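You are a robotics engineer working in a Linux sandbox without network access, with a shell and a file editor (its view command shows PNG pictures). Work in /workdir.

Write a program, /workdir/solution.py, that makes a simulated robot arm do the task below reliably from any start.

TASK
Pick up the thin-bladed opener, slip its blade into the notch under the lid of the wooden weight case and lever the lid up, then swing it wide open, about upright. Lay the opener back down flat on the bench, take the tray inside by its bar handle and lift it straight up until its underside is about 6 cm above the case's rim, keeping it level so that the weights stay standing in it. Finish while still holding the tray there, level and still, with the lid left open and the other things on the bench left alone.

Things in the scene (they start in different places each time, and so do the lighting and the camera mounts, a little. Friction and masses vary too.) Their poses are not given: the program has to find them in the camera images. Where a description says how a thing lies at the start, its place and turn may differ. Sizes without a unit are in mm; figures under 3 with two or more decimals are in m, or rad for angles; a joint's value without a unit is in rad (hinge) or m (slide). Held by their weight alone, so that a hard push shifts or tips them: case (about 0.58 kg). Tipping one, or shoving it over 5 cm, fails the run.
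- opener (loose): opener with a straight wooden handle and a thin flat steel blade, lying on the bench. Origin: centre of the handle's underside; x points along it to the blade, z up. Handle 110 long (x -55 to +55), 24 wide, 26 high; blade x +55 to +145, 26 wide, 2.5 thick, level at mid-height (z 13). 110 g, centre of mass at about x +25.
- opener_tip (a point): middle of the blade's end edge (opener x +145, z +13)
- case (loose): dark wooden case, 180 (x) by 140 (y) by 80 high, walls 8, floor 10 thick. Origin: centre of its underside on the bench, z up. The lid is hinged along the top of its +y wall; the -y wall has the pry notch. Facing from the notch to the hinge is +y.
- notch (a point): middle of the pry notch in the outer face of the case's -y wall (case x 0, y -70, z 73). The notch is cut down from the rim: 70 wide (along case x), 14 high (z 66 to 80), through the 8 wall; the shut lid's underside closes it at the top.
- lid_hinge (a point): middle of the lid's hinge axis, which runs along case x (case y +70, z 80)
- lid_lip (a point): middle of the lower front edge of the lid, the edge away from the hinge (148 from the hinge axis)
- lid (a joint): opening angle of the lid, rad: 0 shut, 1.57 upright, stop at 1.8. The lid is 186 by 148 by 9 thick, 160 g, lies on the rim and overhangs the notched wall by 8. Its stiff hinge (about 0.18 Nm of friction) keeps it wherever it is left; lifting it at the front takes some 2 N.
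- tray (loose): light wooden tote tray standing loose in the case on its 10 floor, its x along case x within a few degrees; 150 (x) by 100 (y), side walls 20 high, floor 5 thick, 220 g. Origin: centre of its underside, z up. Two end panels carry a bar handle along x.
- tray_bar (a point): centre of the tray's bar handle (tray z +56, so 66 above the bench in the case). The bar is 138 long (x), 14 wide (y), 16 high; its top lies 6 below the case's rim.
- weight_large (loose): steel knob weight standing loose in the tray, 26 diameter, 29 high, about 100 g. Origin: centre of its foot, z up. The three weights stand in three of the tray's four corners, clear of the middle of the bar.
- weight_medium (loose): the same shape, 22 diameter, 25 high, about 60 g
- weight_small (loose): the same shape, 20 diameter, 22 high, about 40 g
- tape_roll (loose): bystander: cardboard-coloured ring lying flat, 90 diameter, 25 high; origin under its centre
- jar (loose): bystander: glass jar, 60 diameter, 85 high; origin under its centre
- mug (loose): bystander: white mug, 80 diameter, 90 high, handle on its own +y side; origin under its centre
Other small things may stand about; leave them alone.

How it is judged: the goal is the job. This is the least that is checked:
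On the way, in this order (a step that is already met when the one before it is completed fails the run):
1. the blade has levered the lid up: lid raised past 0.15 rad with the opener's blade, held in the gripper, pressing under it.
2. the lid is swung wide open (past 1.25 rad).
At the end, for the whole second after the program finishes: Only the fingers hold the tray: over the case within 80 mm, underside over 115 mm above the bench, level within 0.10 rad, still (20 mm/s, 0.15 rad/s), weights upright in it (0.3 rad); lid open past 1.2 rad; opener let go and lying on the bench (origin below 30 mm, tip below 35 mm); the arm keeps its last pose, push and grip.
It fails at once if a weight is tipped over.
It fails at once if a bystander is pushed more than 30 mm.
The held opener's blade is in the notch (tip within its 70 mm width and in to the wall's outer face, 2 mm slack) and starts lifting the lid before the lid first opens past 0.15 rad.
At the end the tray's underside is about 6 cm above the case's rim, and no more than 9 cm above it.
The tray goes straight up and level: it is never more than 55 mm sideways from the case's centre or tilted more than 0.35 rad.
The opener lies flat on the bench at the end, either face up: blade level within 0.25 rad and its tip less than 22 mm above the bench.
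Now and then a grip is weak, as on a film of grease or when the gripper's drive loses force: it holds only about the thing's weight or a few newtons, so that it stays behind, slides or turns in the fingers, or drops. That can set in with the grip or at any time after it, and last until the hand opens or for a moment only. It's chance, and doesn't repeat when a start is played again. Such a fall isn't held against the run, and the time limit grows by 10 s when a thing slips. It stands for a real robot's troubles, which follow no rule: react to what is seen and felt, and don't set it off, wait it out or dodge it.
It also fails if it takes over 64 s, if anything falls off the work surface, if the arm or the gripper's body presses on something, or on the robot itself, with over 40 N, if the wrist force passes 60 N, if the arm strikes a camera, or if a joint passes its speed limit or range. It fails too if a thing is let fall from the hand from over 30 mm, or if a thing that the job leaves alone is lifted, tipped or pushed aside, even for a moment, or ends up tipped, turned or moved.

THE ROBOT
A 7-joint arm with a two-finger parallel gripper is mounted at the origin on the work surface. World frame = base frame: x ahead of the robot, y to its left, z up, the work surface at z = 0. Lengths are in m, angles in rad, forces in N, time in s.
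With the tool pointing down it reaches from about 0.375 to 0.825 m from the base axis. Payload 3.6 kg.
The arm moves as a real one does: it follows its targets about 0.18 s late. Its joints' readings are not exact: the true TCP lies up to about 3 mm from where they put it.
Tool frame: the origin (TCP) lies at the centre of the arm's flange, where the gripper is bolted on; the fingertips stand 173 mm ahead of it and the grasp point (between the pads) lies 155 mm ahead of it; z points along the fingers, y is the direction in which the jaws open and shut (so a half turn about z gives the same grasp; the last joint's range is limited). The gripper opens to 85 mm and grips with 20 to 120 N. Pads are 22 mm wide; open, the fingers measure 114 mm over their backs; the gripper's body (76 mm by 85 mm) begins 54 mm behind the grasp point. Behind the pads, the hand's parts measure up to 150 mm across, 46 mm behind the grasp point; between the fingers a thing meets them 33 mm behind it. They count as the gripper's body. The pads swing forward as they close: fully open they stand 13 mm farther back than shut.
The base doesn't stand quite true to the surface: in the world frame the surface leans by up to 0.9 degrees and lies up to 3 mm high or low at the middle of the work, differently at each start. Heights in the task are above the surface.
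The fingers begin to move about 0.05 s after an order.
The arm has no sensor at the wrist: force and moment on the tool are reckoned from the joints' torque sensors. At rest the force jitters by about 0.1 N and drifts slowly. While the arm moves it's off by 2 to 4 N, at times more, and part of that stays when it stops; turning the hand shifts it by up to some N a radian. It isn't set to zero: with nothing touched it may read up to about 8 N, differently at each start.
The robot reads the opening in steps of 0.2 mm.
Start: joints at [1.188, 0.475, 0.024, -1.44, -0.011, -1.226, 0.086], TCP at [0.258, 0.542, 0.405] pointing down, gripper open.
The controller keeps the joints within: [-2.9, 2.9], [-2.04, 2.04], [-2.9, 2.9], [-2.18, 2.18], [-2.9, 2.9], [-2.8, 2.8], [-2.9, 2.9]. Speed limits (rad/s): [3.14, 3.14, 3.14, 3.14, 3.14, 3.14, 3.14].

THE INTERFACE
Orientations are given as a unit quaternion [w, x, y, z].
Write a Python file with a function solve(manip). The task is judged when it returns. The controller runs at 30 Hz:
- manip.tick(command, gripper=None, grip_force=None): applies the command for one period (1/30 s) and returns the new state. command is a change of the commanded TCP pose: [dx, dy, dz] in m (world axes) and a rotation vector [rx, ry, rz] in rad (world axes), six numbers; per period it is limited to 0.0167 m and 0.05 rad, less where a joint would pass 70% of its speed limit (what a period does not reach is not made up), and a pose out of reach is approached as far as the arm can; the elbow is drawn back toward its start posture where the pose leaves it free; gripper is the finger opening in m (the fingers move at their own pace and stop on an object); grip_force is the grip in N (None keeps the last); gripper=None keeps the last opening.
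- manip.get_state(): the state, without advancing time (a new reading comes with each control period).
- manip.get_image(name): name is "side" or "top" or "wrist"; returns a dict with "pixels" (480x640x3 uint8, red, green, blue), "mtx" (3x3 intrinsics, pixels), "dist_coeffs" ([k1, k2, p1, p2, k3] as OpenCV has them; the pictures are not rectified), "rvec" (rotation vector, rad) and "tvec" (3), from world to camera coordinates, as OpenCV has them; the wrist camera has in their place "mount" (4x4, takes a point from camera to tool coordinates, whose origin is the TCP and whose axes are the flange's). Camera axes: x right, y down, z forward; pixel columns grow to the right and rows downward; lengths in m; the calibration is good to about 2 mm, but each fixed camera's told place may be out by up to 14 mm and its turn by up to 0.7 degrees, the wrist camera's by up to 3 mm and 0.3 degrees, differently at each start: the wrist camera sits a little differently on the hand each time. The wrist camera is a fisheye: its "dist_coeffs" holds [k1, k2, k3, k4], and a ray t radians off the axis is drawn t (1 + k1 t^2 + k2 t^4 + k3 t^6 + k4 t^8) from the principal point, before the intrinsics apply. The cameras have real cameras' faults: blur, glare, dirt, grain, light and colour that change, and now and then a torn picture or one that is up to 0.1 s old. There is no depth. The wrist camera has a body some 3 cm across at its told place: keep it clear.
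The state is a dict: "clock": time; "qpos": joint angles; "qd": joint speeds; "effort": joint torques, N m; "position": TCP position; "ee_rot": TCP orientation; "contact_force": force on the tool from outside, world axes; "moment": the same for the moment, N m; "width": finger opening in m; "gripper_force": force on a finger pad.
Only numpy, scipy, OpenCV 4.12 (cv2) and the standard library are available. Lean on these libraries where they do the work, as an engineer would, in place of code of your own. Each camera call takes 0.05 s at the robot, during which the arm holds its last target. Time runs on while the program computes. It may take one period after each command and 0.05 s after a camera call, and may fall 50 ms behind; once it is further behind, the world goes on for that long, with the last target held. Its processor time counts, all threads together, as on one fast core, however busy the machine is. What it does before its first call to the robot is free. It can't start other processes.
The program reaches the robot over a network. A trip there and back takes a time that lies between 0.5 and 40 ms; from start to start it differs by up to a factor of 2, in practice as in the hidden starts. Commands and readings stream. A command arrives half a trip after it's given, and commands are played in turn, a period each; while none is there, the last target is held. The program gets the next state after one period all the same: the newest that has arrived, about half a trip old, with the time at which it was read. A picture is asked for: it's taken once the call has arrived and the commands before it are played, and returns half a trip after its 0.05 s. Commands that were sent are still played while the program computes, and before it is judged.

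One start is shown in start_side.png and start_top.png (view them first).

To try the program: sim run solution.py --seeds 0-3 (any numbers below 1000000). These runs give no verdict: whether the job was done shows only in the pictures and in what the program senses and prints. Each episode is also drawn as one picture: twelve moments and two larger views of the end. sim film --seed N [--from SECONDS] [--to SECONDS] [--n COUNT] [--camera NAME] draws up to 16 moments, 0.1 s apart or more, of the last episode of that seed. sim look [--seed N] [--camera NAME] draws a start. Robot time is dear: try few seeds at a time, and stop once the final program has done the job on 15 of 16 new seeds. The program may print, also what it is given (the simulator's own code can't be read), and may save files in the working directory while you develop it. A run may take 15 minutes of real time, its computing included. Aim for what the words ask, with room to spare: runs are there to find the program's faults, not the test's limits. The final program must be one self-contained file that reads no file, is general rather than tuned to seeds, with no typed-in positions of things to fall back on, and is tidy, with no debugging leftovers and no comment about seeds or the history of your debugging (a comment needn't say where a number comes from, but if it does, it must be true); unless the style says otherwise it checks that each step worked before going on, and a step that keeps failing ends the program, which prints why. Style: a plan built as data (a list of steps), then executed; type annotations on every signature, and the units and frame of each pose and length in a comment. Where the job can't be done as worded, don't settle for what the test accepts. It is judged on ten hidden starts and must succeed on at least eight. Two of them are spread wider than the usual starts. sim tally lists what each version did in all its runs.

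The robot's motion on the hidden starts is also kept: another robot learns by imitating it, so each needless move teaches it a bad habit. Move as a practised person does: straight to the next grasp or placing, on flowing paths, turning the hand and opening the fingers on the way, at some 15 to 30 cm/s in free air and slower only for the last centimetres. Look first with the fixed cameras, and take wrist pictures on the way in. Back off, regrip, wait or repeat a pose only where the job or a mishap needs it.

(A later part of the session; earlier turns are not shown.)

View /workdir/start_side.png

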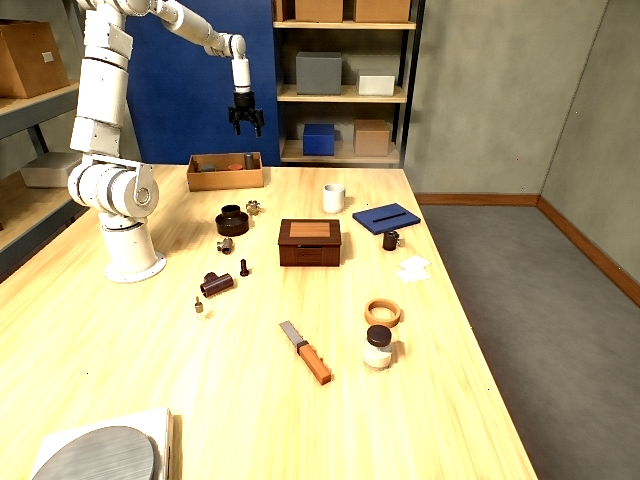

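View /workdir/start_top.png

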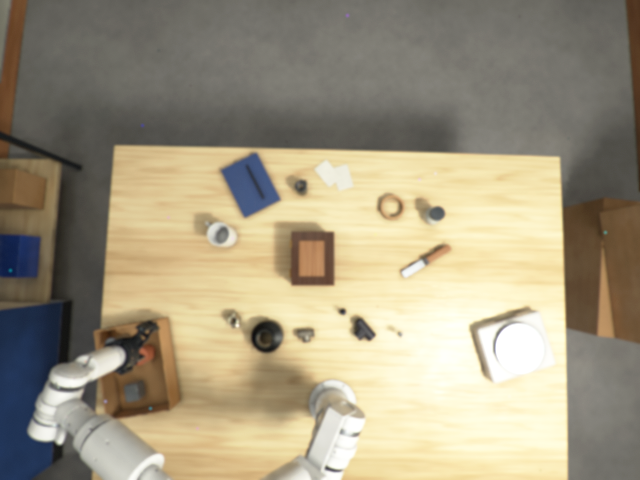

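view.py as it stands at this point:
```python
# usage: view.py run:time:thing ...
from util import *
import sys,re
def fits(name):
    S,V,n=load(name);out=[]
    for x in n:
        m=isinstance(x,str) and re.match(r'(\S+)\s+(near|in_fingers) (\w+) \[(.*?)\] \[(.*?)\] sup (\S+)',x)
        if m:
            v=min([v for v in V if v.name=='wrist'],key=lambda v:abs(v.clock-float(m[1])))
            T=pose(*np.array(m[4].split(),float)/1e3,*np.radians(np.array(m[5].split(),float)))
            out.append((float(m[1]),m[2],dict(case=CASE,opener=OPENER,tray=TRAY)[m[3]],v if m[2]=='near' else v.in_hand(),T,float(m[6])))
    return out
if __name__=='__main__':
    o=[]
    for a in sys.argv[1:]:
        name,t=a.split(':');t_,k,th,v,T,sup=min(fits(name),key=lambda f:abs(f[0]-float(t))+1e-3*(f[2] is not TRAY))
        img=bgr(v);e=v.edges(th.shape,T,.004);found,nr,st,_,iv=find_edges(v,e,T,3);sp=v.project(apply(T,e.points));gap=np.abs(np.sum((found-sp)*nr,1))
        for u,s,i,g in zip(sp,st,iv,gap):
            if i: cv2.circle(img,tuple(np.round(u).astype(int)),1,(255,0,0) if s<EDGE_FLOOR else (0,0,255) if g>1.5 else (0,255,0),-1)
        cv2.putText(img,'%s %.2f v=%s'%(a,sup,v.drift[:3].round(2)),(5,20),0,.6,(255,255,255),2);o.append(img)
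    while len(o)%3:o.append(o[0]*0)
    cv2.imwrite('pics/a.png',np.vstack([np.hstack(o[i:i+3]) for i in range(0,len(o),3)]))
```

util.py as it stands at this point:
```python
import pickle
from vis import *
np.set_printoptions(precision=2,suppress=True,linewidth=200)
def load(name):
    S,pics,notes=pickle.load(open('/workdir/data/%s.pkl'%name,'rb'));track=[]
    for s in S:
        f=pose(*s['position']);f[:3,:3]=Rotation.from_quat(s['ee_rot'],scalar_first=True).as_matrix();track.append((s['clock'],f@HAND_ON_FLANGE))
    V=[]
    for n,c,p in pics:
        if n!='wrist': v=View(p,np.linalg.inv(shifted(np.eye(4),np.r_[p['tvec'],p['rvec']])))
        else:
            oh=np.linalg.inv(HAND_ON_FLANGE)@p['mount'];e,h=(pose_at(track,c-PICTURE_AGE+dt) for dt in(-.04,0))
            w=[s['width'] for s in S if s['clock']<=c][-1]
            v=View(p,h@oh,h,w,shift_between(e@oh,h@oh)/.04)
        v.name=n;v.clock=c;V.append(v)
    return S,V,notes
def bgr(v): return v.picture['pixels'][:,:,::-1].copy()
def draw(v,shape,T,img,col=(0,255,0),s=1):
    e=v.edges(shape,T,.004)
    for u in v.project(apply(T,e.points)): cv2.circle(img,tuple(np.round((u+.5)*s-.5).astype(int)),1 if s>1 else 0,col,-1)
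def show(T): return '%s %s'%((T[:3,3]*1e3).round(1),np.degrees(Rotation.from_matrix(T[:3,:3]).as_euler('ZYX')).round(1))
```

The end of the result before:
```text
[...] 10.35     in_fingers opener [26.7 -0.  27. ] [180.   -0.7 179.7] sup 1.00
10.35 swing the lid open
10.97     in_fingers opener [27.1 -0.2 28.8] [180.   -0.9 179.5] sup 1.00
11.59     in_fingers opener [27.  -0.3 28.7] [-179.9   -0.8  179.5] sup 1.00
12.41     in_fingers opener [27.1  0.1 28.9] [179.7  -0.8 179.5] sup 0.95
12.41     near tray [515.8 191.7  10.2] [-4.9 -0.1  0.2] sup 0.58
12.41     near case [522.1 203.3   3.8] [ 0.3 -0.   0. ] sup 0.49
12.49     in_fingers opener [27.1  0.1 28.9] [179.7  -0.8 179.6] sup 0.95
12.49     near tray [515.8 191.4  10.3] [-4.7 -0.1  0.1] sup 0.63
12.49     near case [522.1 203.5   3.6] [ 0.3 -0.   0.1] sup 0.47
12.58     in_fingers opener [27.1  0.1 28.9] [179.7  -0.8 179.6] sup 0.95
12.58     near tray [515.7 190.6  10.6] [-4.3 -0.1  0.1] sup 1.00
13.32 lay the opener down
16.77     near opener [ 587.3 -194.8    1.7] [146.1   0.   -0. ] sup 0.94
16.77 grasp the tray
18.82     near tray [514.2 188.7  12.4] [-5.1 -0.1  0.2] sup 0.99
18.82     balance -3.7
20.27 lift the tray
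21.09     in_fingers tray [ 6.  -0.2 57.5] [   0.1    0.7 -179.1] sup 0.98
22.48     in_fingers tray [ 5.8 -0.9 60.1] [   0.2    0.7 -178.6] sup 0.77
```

```bash
cd /workdir && python3 view.py i_12:21.09 i_12:22.48; python3 - <<'E'
import sys; sys.path.insert(0,'/workdir')
from util import *
S,V,N=load('i_12')
print([(round(s['clock'],2),round(s['gripper_force'],1),round(s['width']*1e3,1)) for s in S if s['clock']>20][::5])
E
```

View /workdir/pics/a.png

View /workdir/pics/film_46_12.png

```text
[(20.02, 0.0, 37.2), (20.18, 20.8, 13.5), (20.41, 21.5, 13.5), (20.57, 20.7, 13.5), (20.74, 20.7, 13.5), (20.91, 44.4, 13.2), (21.12, 44.4, 13.2), (21.29, 44.4, 13.2), (21.46, 44.4, 13.2), (21.62, 44.4, 13.2), (21.79, 44.4, 13.2), (21.96, 44.4, 13.2), (22.12, 44.4, 13.2), (22.29, 44.4, 13.2), (22.57, 44.4, 13.2)]
```

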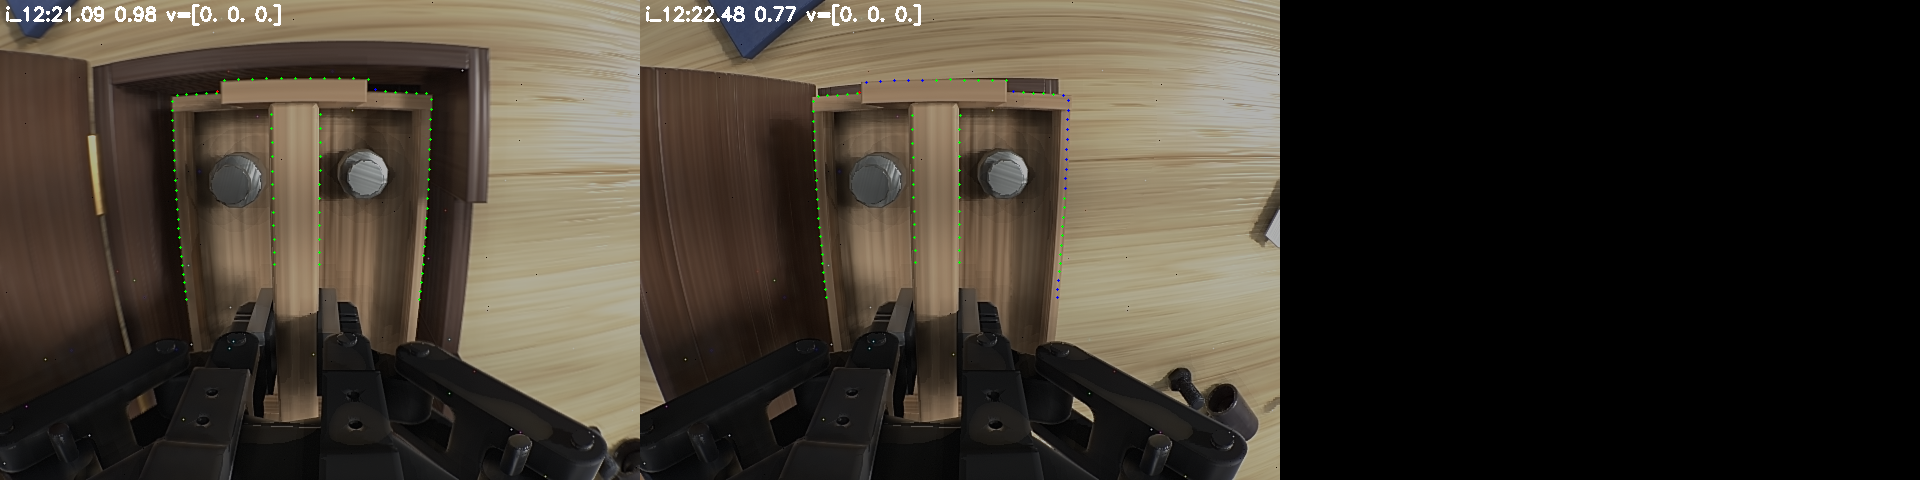

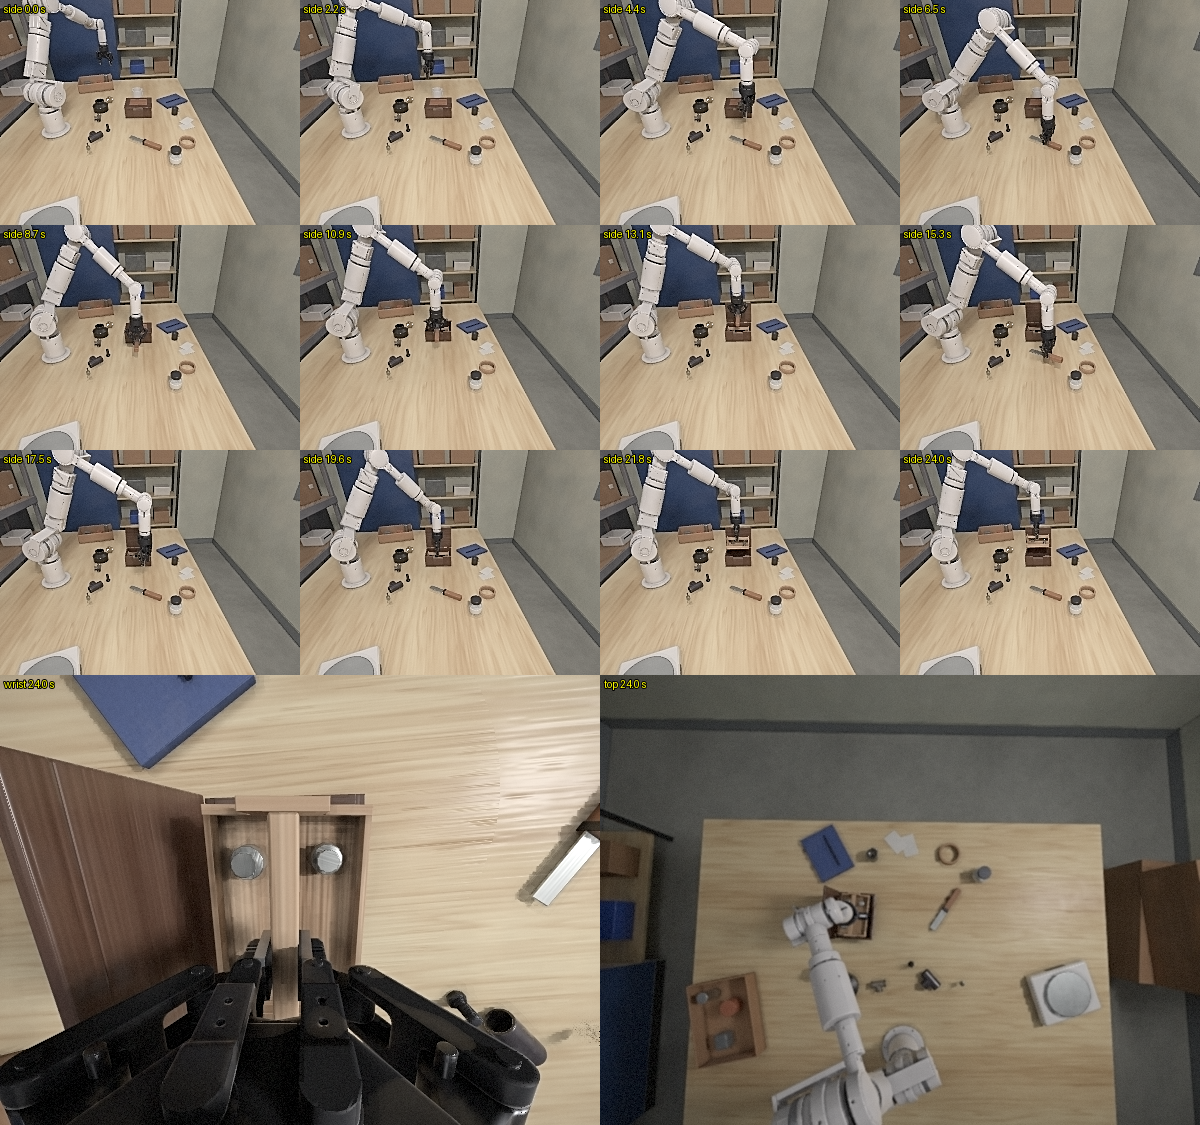

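```bash
cd /workdir && cat > t_end.py <<'E'
from util import *
for name in ['a_1','i_12','h_3','g_2','g_3','g_10','f_0','b_4','b_5','b_6','b_7','b_8','b_9']:
    S,V,N=load(name)
    D=[n for n in N if isinstance(n,dict) and n['step'].startswith('grasp')]
    if not D: continue
    d=D[-1]
    vs=[v for v in V if v.name=='wrist' and v.clock>d['t']+.01]
    print(name,show(d['held']),*['| %s %.2f'%(show(f.frame),f.support) for f in (TRAY.in_fingers(v,d['held']) for v in vs)])
E
python3 t_end.py
```

```text
a_1 [ 5.6 -0.5 56.6] [   0.2   -0.1 -179.7] | [ 4.2 -2.4 58.4] [   0.    -0.3 -179.8] 0.93 | [ 3.9 -2.5 59.4] [   0.1   -0.4 -179.8] 0.91
i_12 [ 5.8 -0.2 57.4] [   0.2    0.6 -179.1] | [ 6.  -0.2 57.5] [   0.1    0.7 -179.1] 0.98 | [ 5.8 -0.9 60.1] [   0.2    0.7 -178.6] 0.77
h_3 [ 7.3 -0.6 58. ] [  -0.     0.9 -179.4] | [ 7.7 -0.4 57.9] [   0.     1.2 -179.8] 0.92 | [ 7.4 -0.5 58.5] [   0.     1.  -179.8] 0.94
g_2 [-13.7  -0.1  60. ] [  -0.1   -0.2 -179.3] | [-12.8  -0.1  60.8] [   0.2   -0.3 -179.7] 0.91 | [-12.5  -0.2  61.4] [   0.1    0.2 -179.7] 0.99
g_3 [ 7.4 -0.6 58.2] [  -0.     0.9 -179.4] | [ 7.7 -0.4 58.1] [   0.     1.2 -179.8] 0.92 | [ 7.5 -0.5 58.8] [   0.     1.  -179.8] 0.95
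g_10 [ 4.7 -0.3 57.7] [   0.3   -0.4 -178.6] | [ 4.7 -2.4 58. ] [   0.1   -0.5 -178.8] 0.91 | [ 4.6 -2.6 58.6] [   0.    -0.5 -178.7] 0.87
f_0 [-15.    0.6  57.8] [  -0.2   -0.3 -180. ] | [-14.    0.6  57.8] [  -0.1   -0.9 -179.4] 0.89 | [-13.8   0.5  57.8] [  -0.1   -1.2 -179.7] 0.88
b_4 [-10.8  -0.2  55.9] [   0.3   -0.1 -179.9] | [-11.1   0.1  56.1] [ -0.1  -0.7 179.9] 0.97 | [-11.3  -1.   59.1] [   0.1   -0.8 -179.6] 0.88
b_5 [ 4.1 -0.4 55.3] [   0.1    0.3 -179.3] | [ 5.4  0.4 56.7] [   0.1    0.4 -179.8] 0.97 | [ 5.2 -0.1 57.6] [   0.2    0.4 -180. ] 0.94
b_6 [-6.2 -1.7 57.1] [  -0.2    0.1 -179.7] | [-6.4  0.7 57.7] [   0.    -0.3 -179.7] 0.95 | [-6.4  0.6 58.5] [  -0.    -0.3 -179.6] 0.94
b_7 [-9.  -1.3 55.5] [  -0.     0.2 -179.4] | [-9.5 -1.4 55.1] [  -0.1    0.2 -179.4] 0.97 | [-9.4 -1.4 55.5] [  -0.2   -0.2 -179.4] 0.97
b_8 [ 4.  -0.8 54.8] [   0.2    0.3 -179.6] | [ 3.4 -0.9 57.6] [   0.2   -0.  -180. ] 0.85 | [ 3.4 -1.  57.8] [   0.2   -0.  -179.9] 0.82
b_9 [-14.3  -0.2  55.7] [  0.    0.1 179.9] | [-15.2   1.1  55.1] [   0.1    0.1 -179.8] 0.94 | [-14.8   1.1  55.9] [ -0.    0.3 179.6] 0.89
```

```bash
cd /workdir && md5sum solution.py && sim run solution.py --seeds 100-103
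```

```text
d8d8ab0581a2f85aeeebbffda5a1fe4d  solution.py
seed 100: ran (23.63 s, 0.27 s of it while the program computed)
  peaks (forces smoothed over 0.04 s; joint_speed as a share of its limit): {'wrist_N': 14.55, 'joint_speed': 0.34}
  printed:
    Done: the lid is open, the opener laid down and the tray held above the case.
seed 101: ran (29.39 s, 0.34 s of it while the program computed)
  peaks (forces smoothed over 0.04 s; joint_speed as a share of its limit): {'wrist_N': 20.53, 'joint_speed': 0.4}
  printed:
    Trouble in 'lift the tray': the grip on the tray failed: 9 N at 14 mm.
    Done: the lid is open, the opener laid down and the tray held above the case.
seed 102: ran (24.44 s, 0.26 s of it while the program computed)
  peaks (forces smoothed over 0.04 s; joint_speed as a share of its limit): {'wrist_N': 18.94, 'joint_speed': 0.44}
  printed:
    Done: the lid is open, the opener laid down and the tray held above the case.
seed 103: ran (26.57 s, 0.3 s of it while the program computed)
  peaks (forces smoothed over 0.04 s; joint_speed as a share of its limit): {'wrist_N': 21.49, 'joint_speed': 0.41}
  printed:
    Trouble in 'lift the tray': the grip on the tray failed: 0 N at 0 mm.
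    Done: the lid is open, the opener laid down and the tray held above the case.
seed 100 drawn, picture: /workdir/pics/film_50_100.png
seed 101 drawn, picture: /workdir/pics/film_50_101.png
seed 102 drawn, picture: /workdir/pics/film_50_102.png
seed 103 drawn, picture: /workdir/pics/film_50_103.png
4 run
```

View /workdir/pics/film_50_100.png

View /workdir/pics/film_50_101.png

View /workdir/pics/film_50_102.png

View /workdir/pics/film_50_103.png

```bash
cd /workdir && sim tally | tail -3; sim film --seed 103 --from 19.5 --to 24 --n 16 --camera wrist
```

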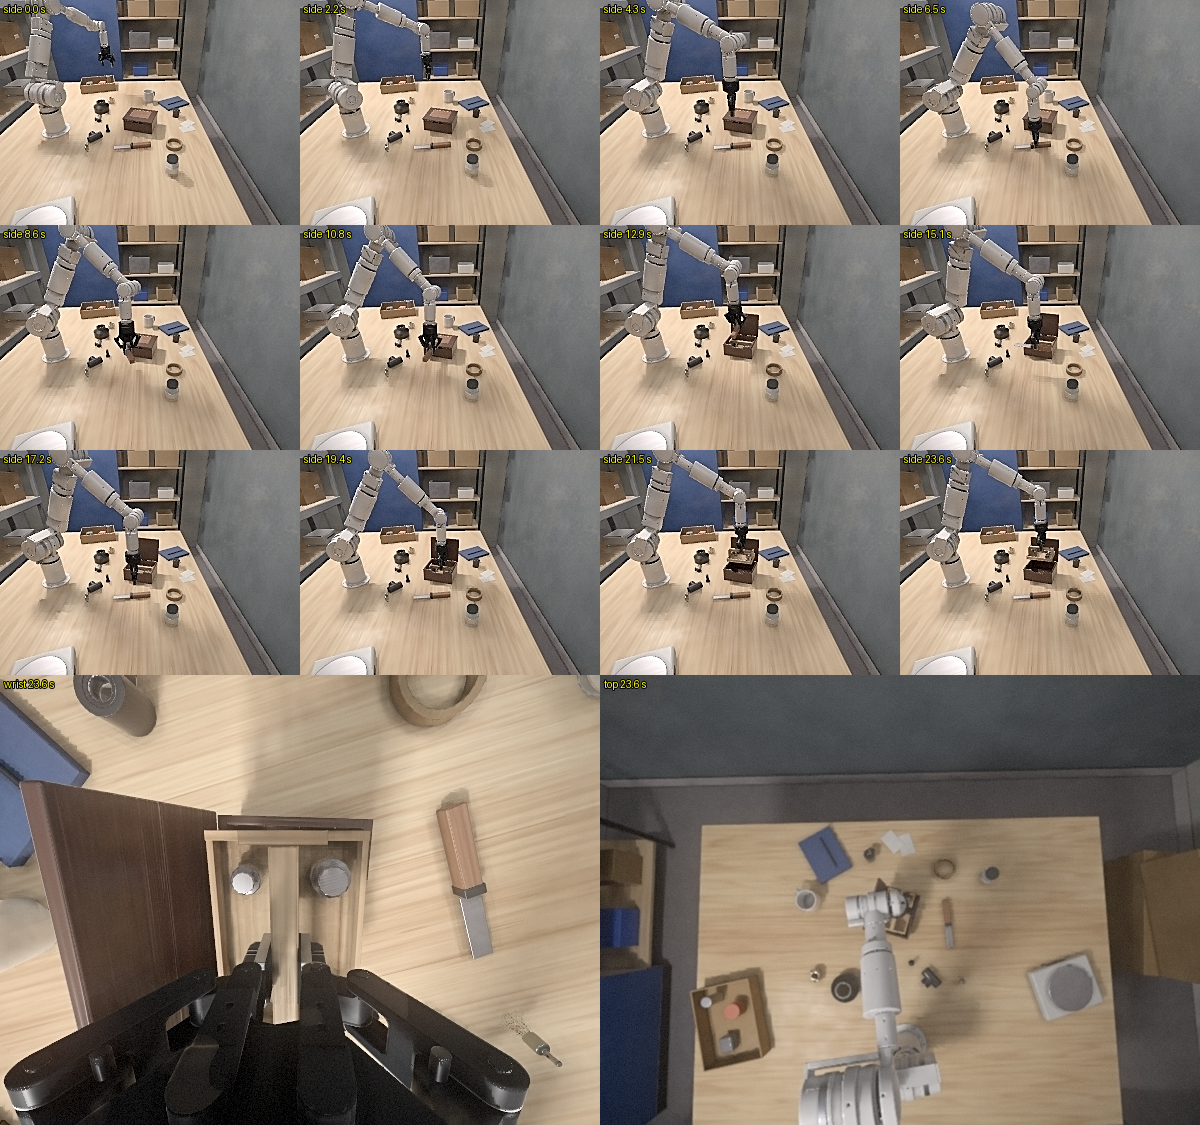

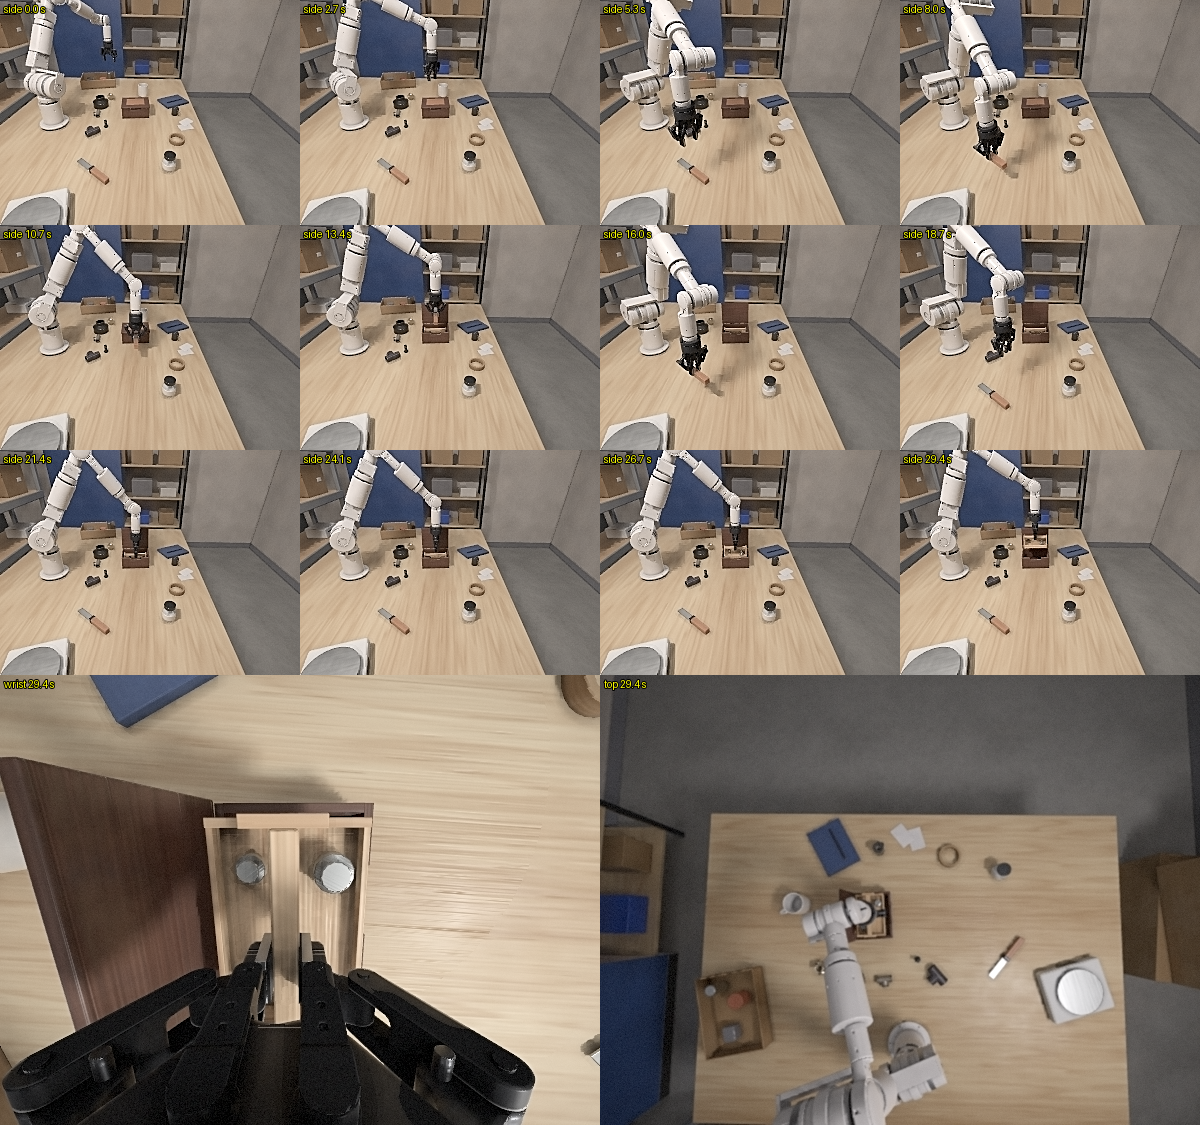

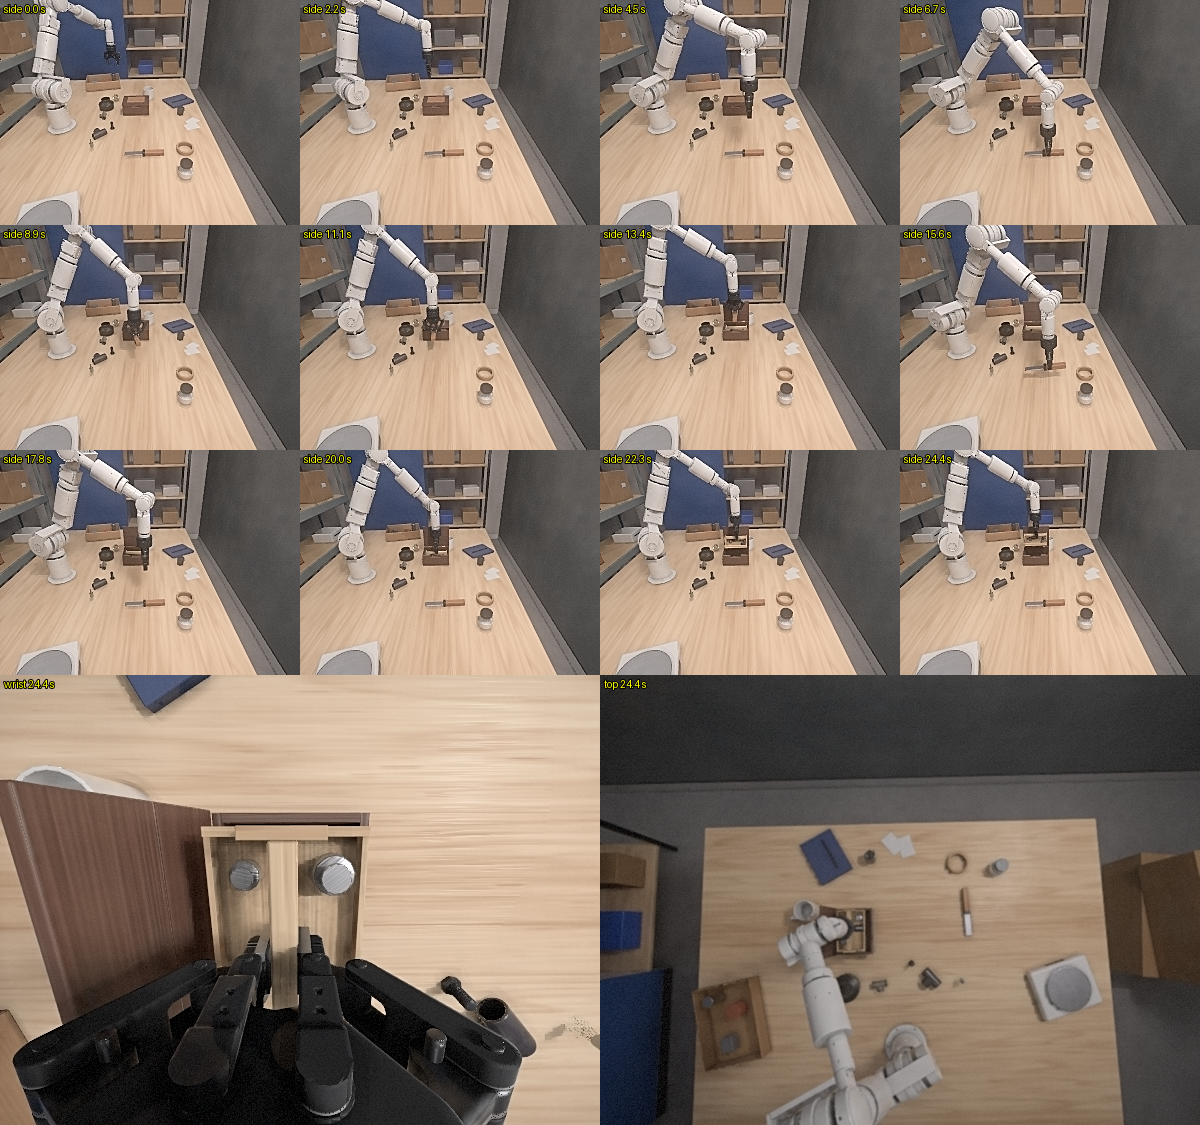

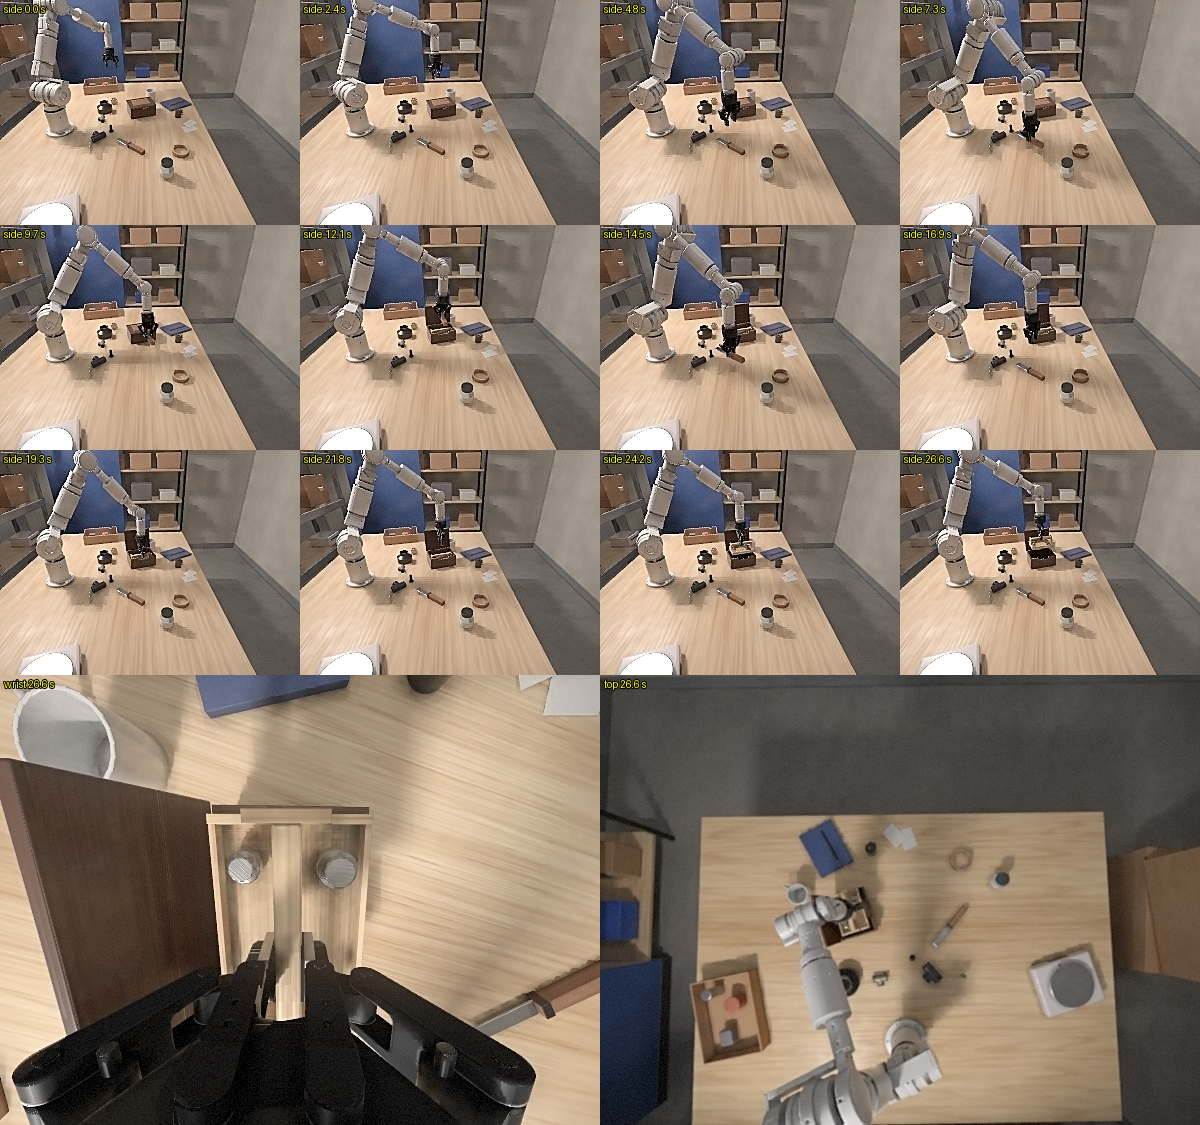

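```text
version 20, devf.py: 1 runs, on seeds 11; peak wrist force 14 N, highest fall 1 mm, largest shift of a thing to be left alone 0 mm
version 21, devf.py: 1 runs, on seeds 12; peak wrist force 16 N, highest fall 0 mm, largest shift of a thing to be left alone 0 mm
version 22, solution.py as it stands: 4 runs, on seeds 100-103; peak wrist force 22 N, highest fall 1 mm, largest shift of a thing to be left alone 0 mm
picture: /workdir/pics/part_3_103.png
```

View /workdir/pics/part_3_103.png

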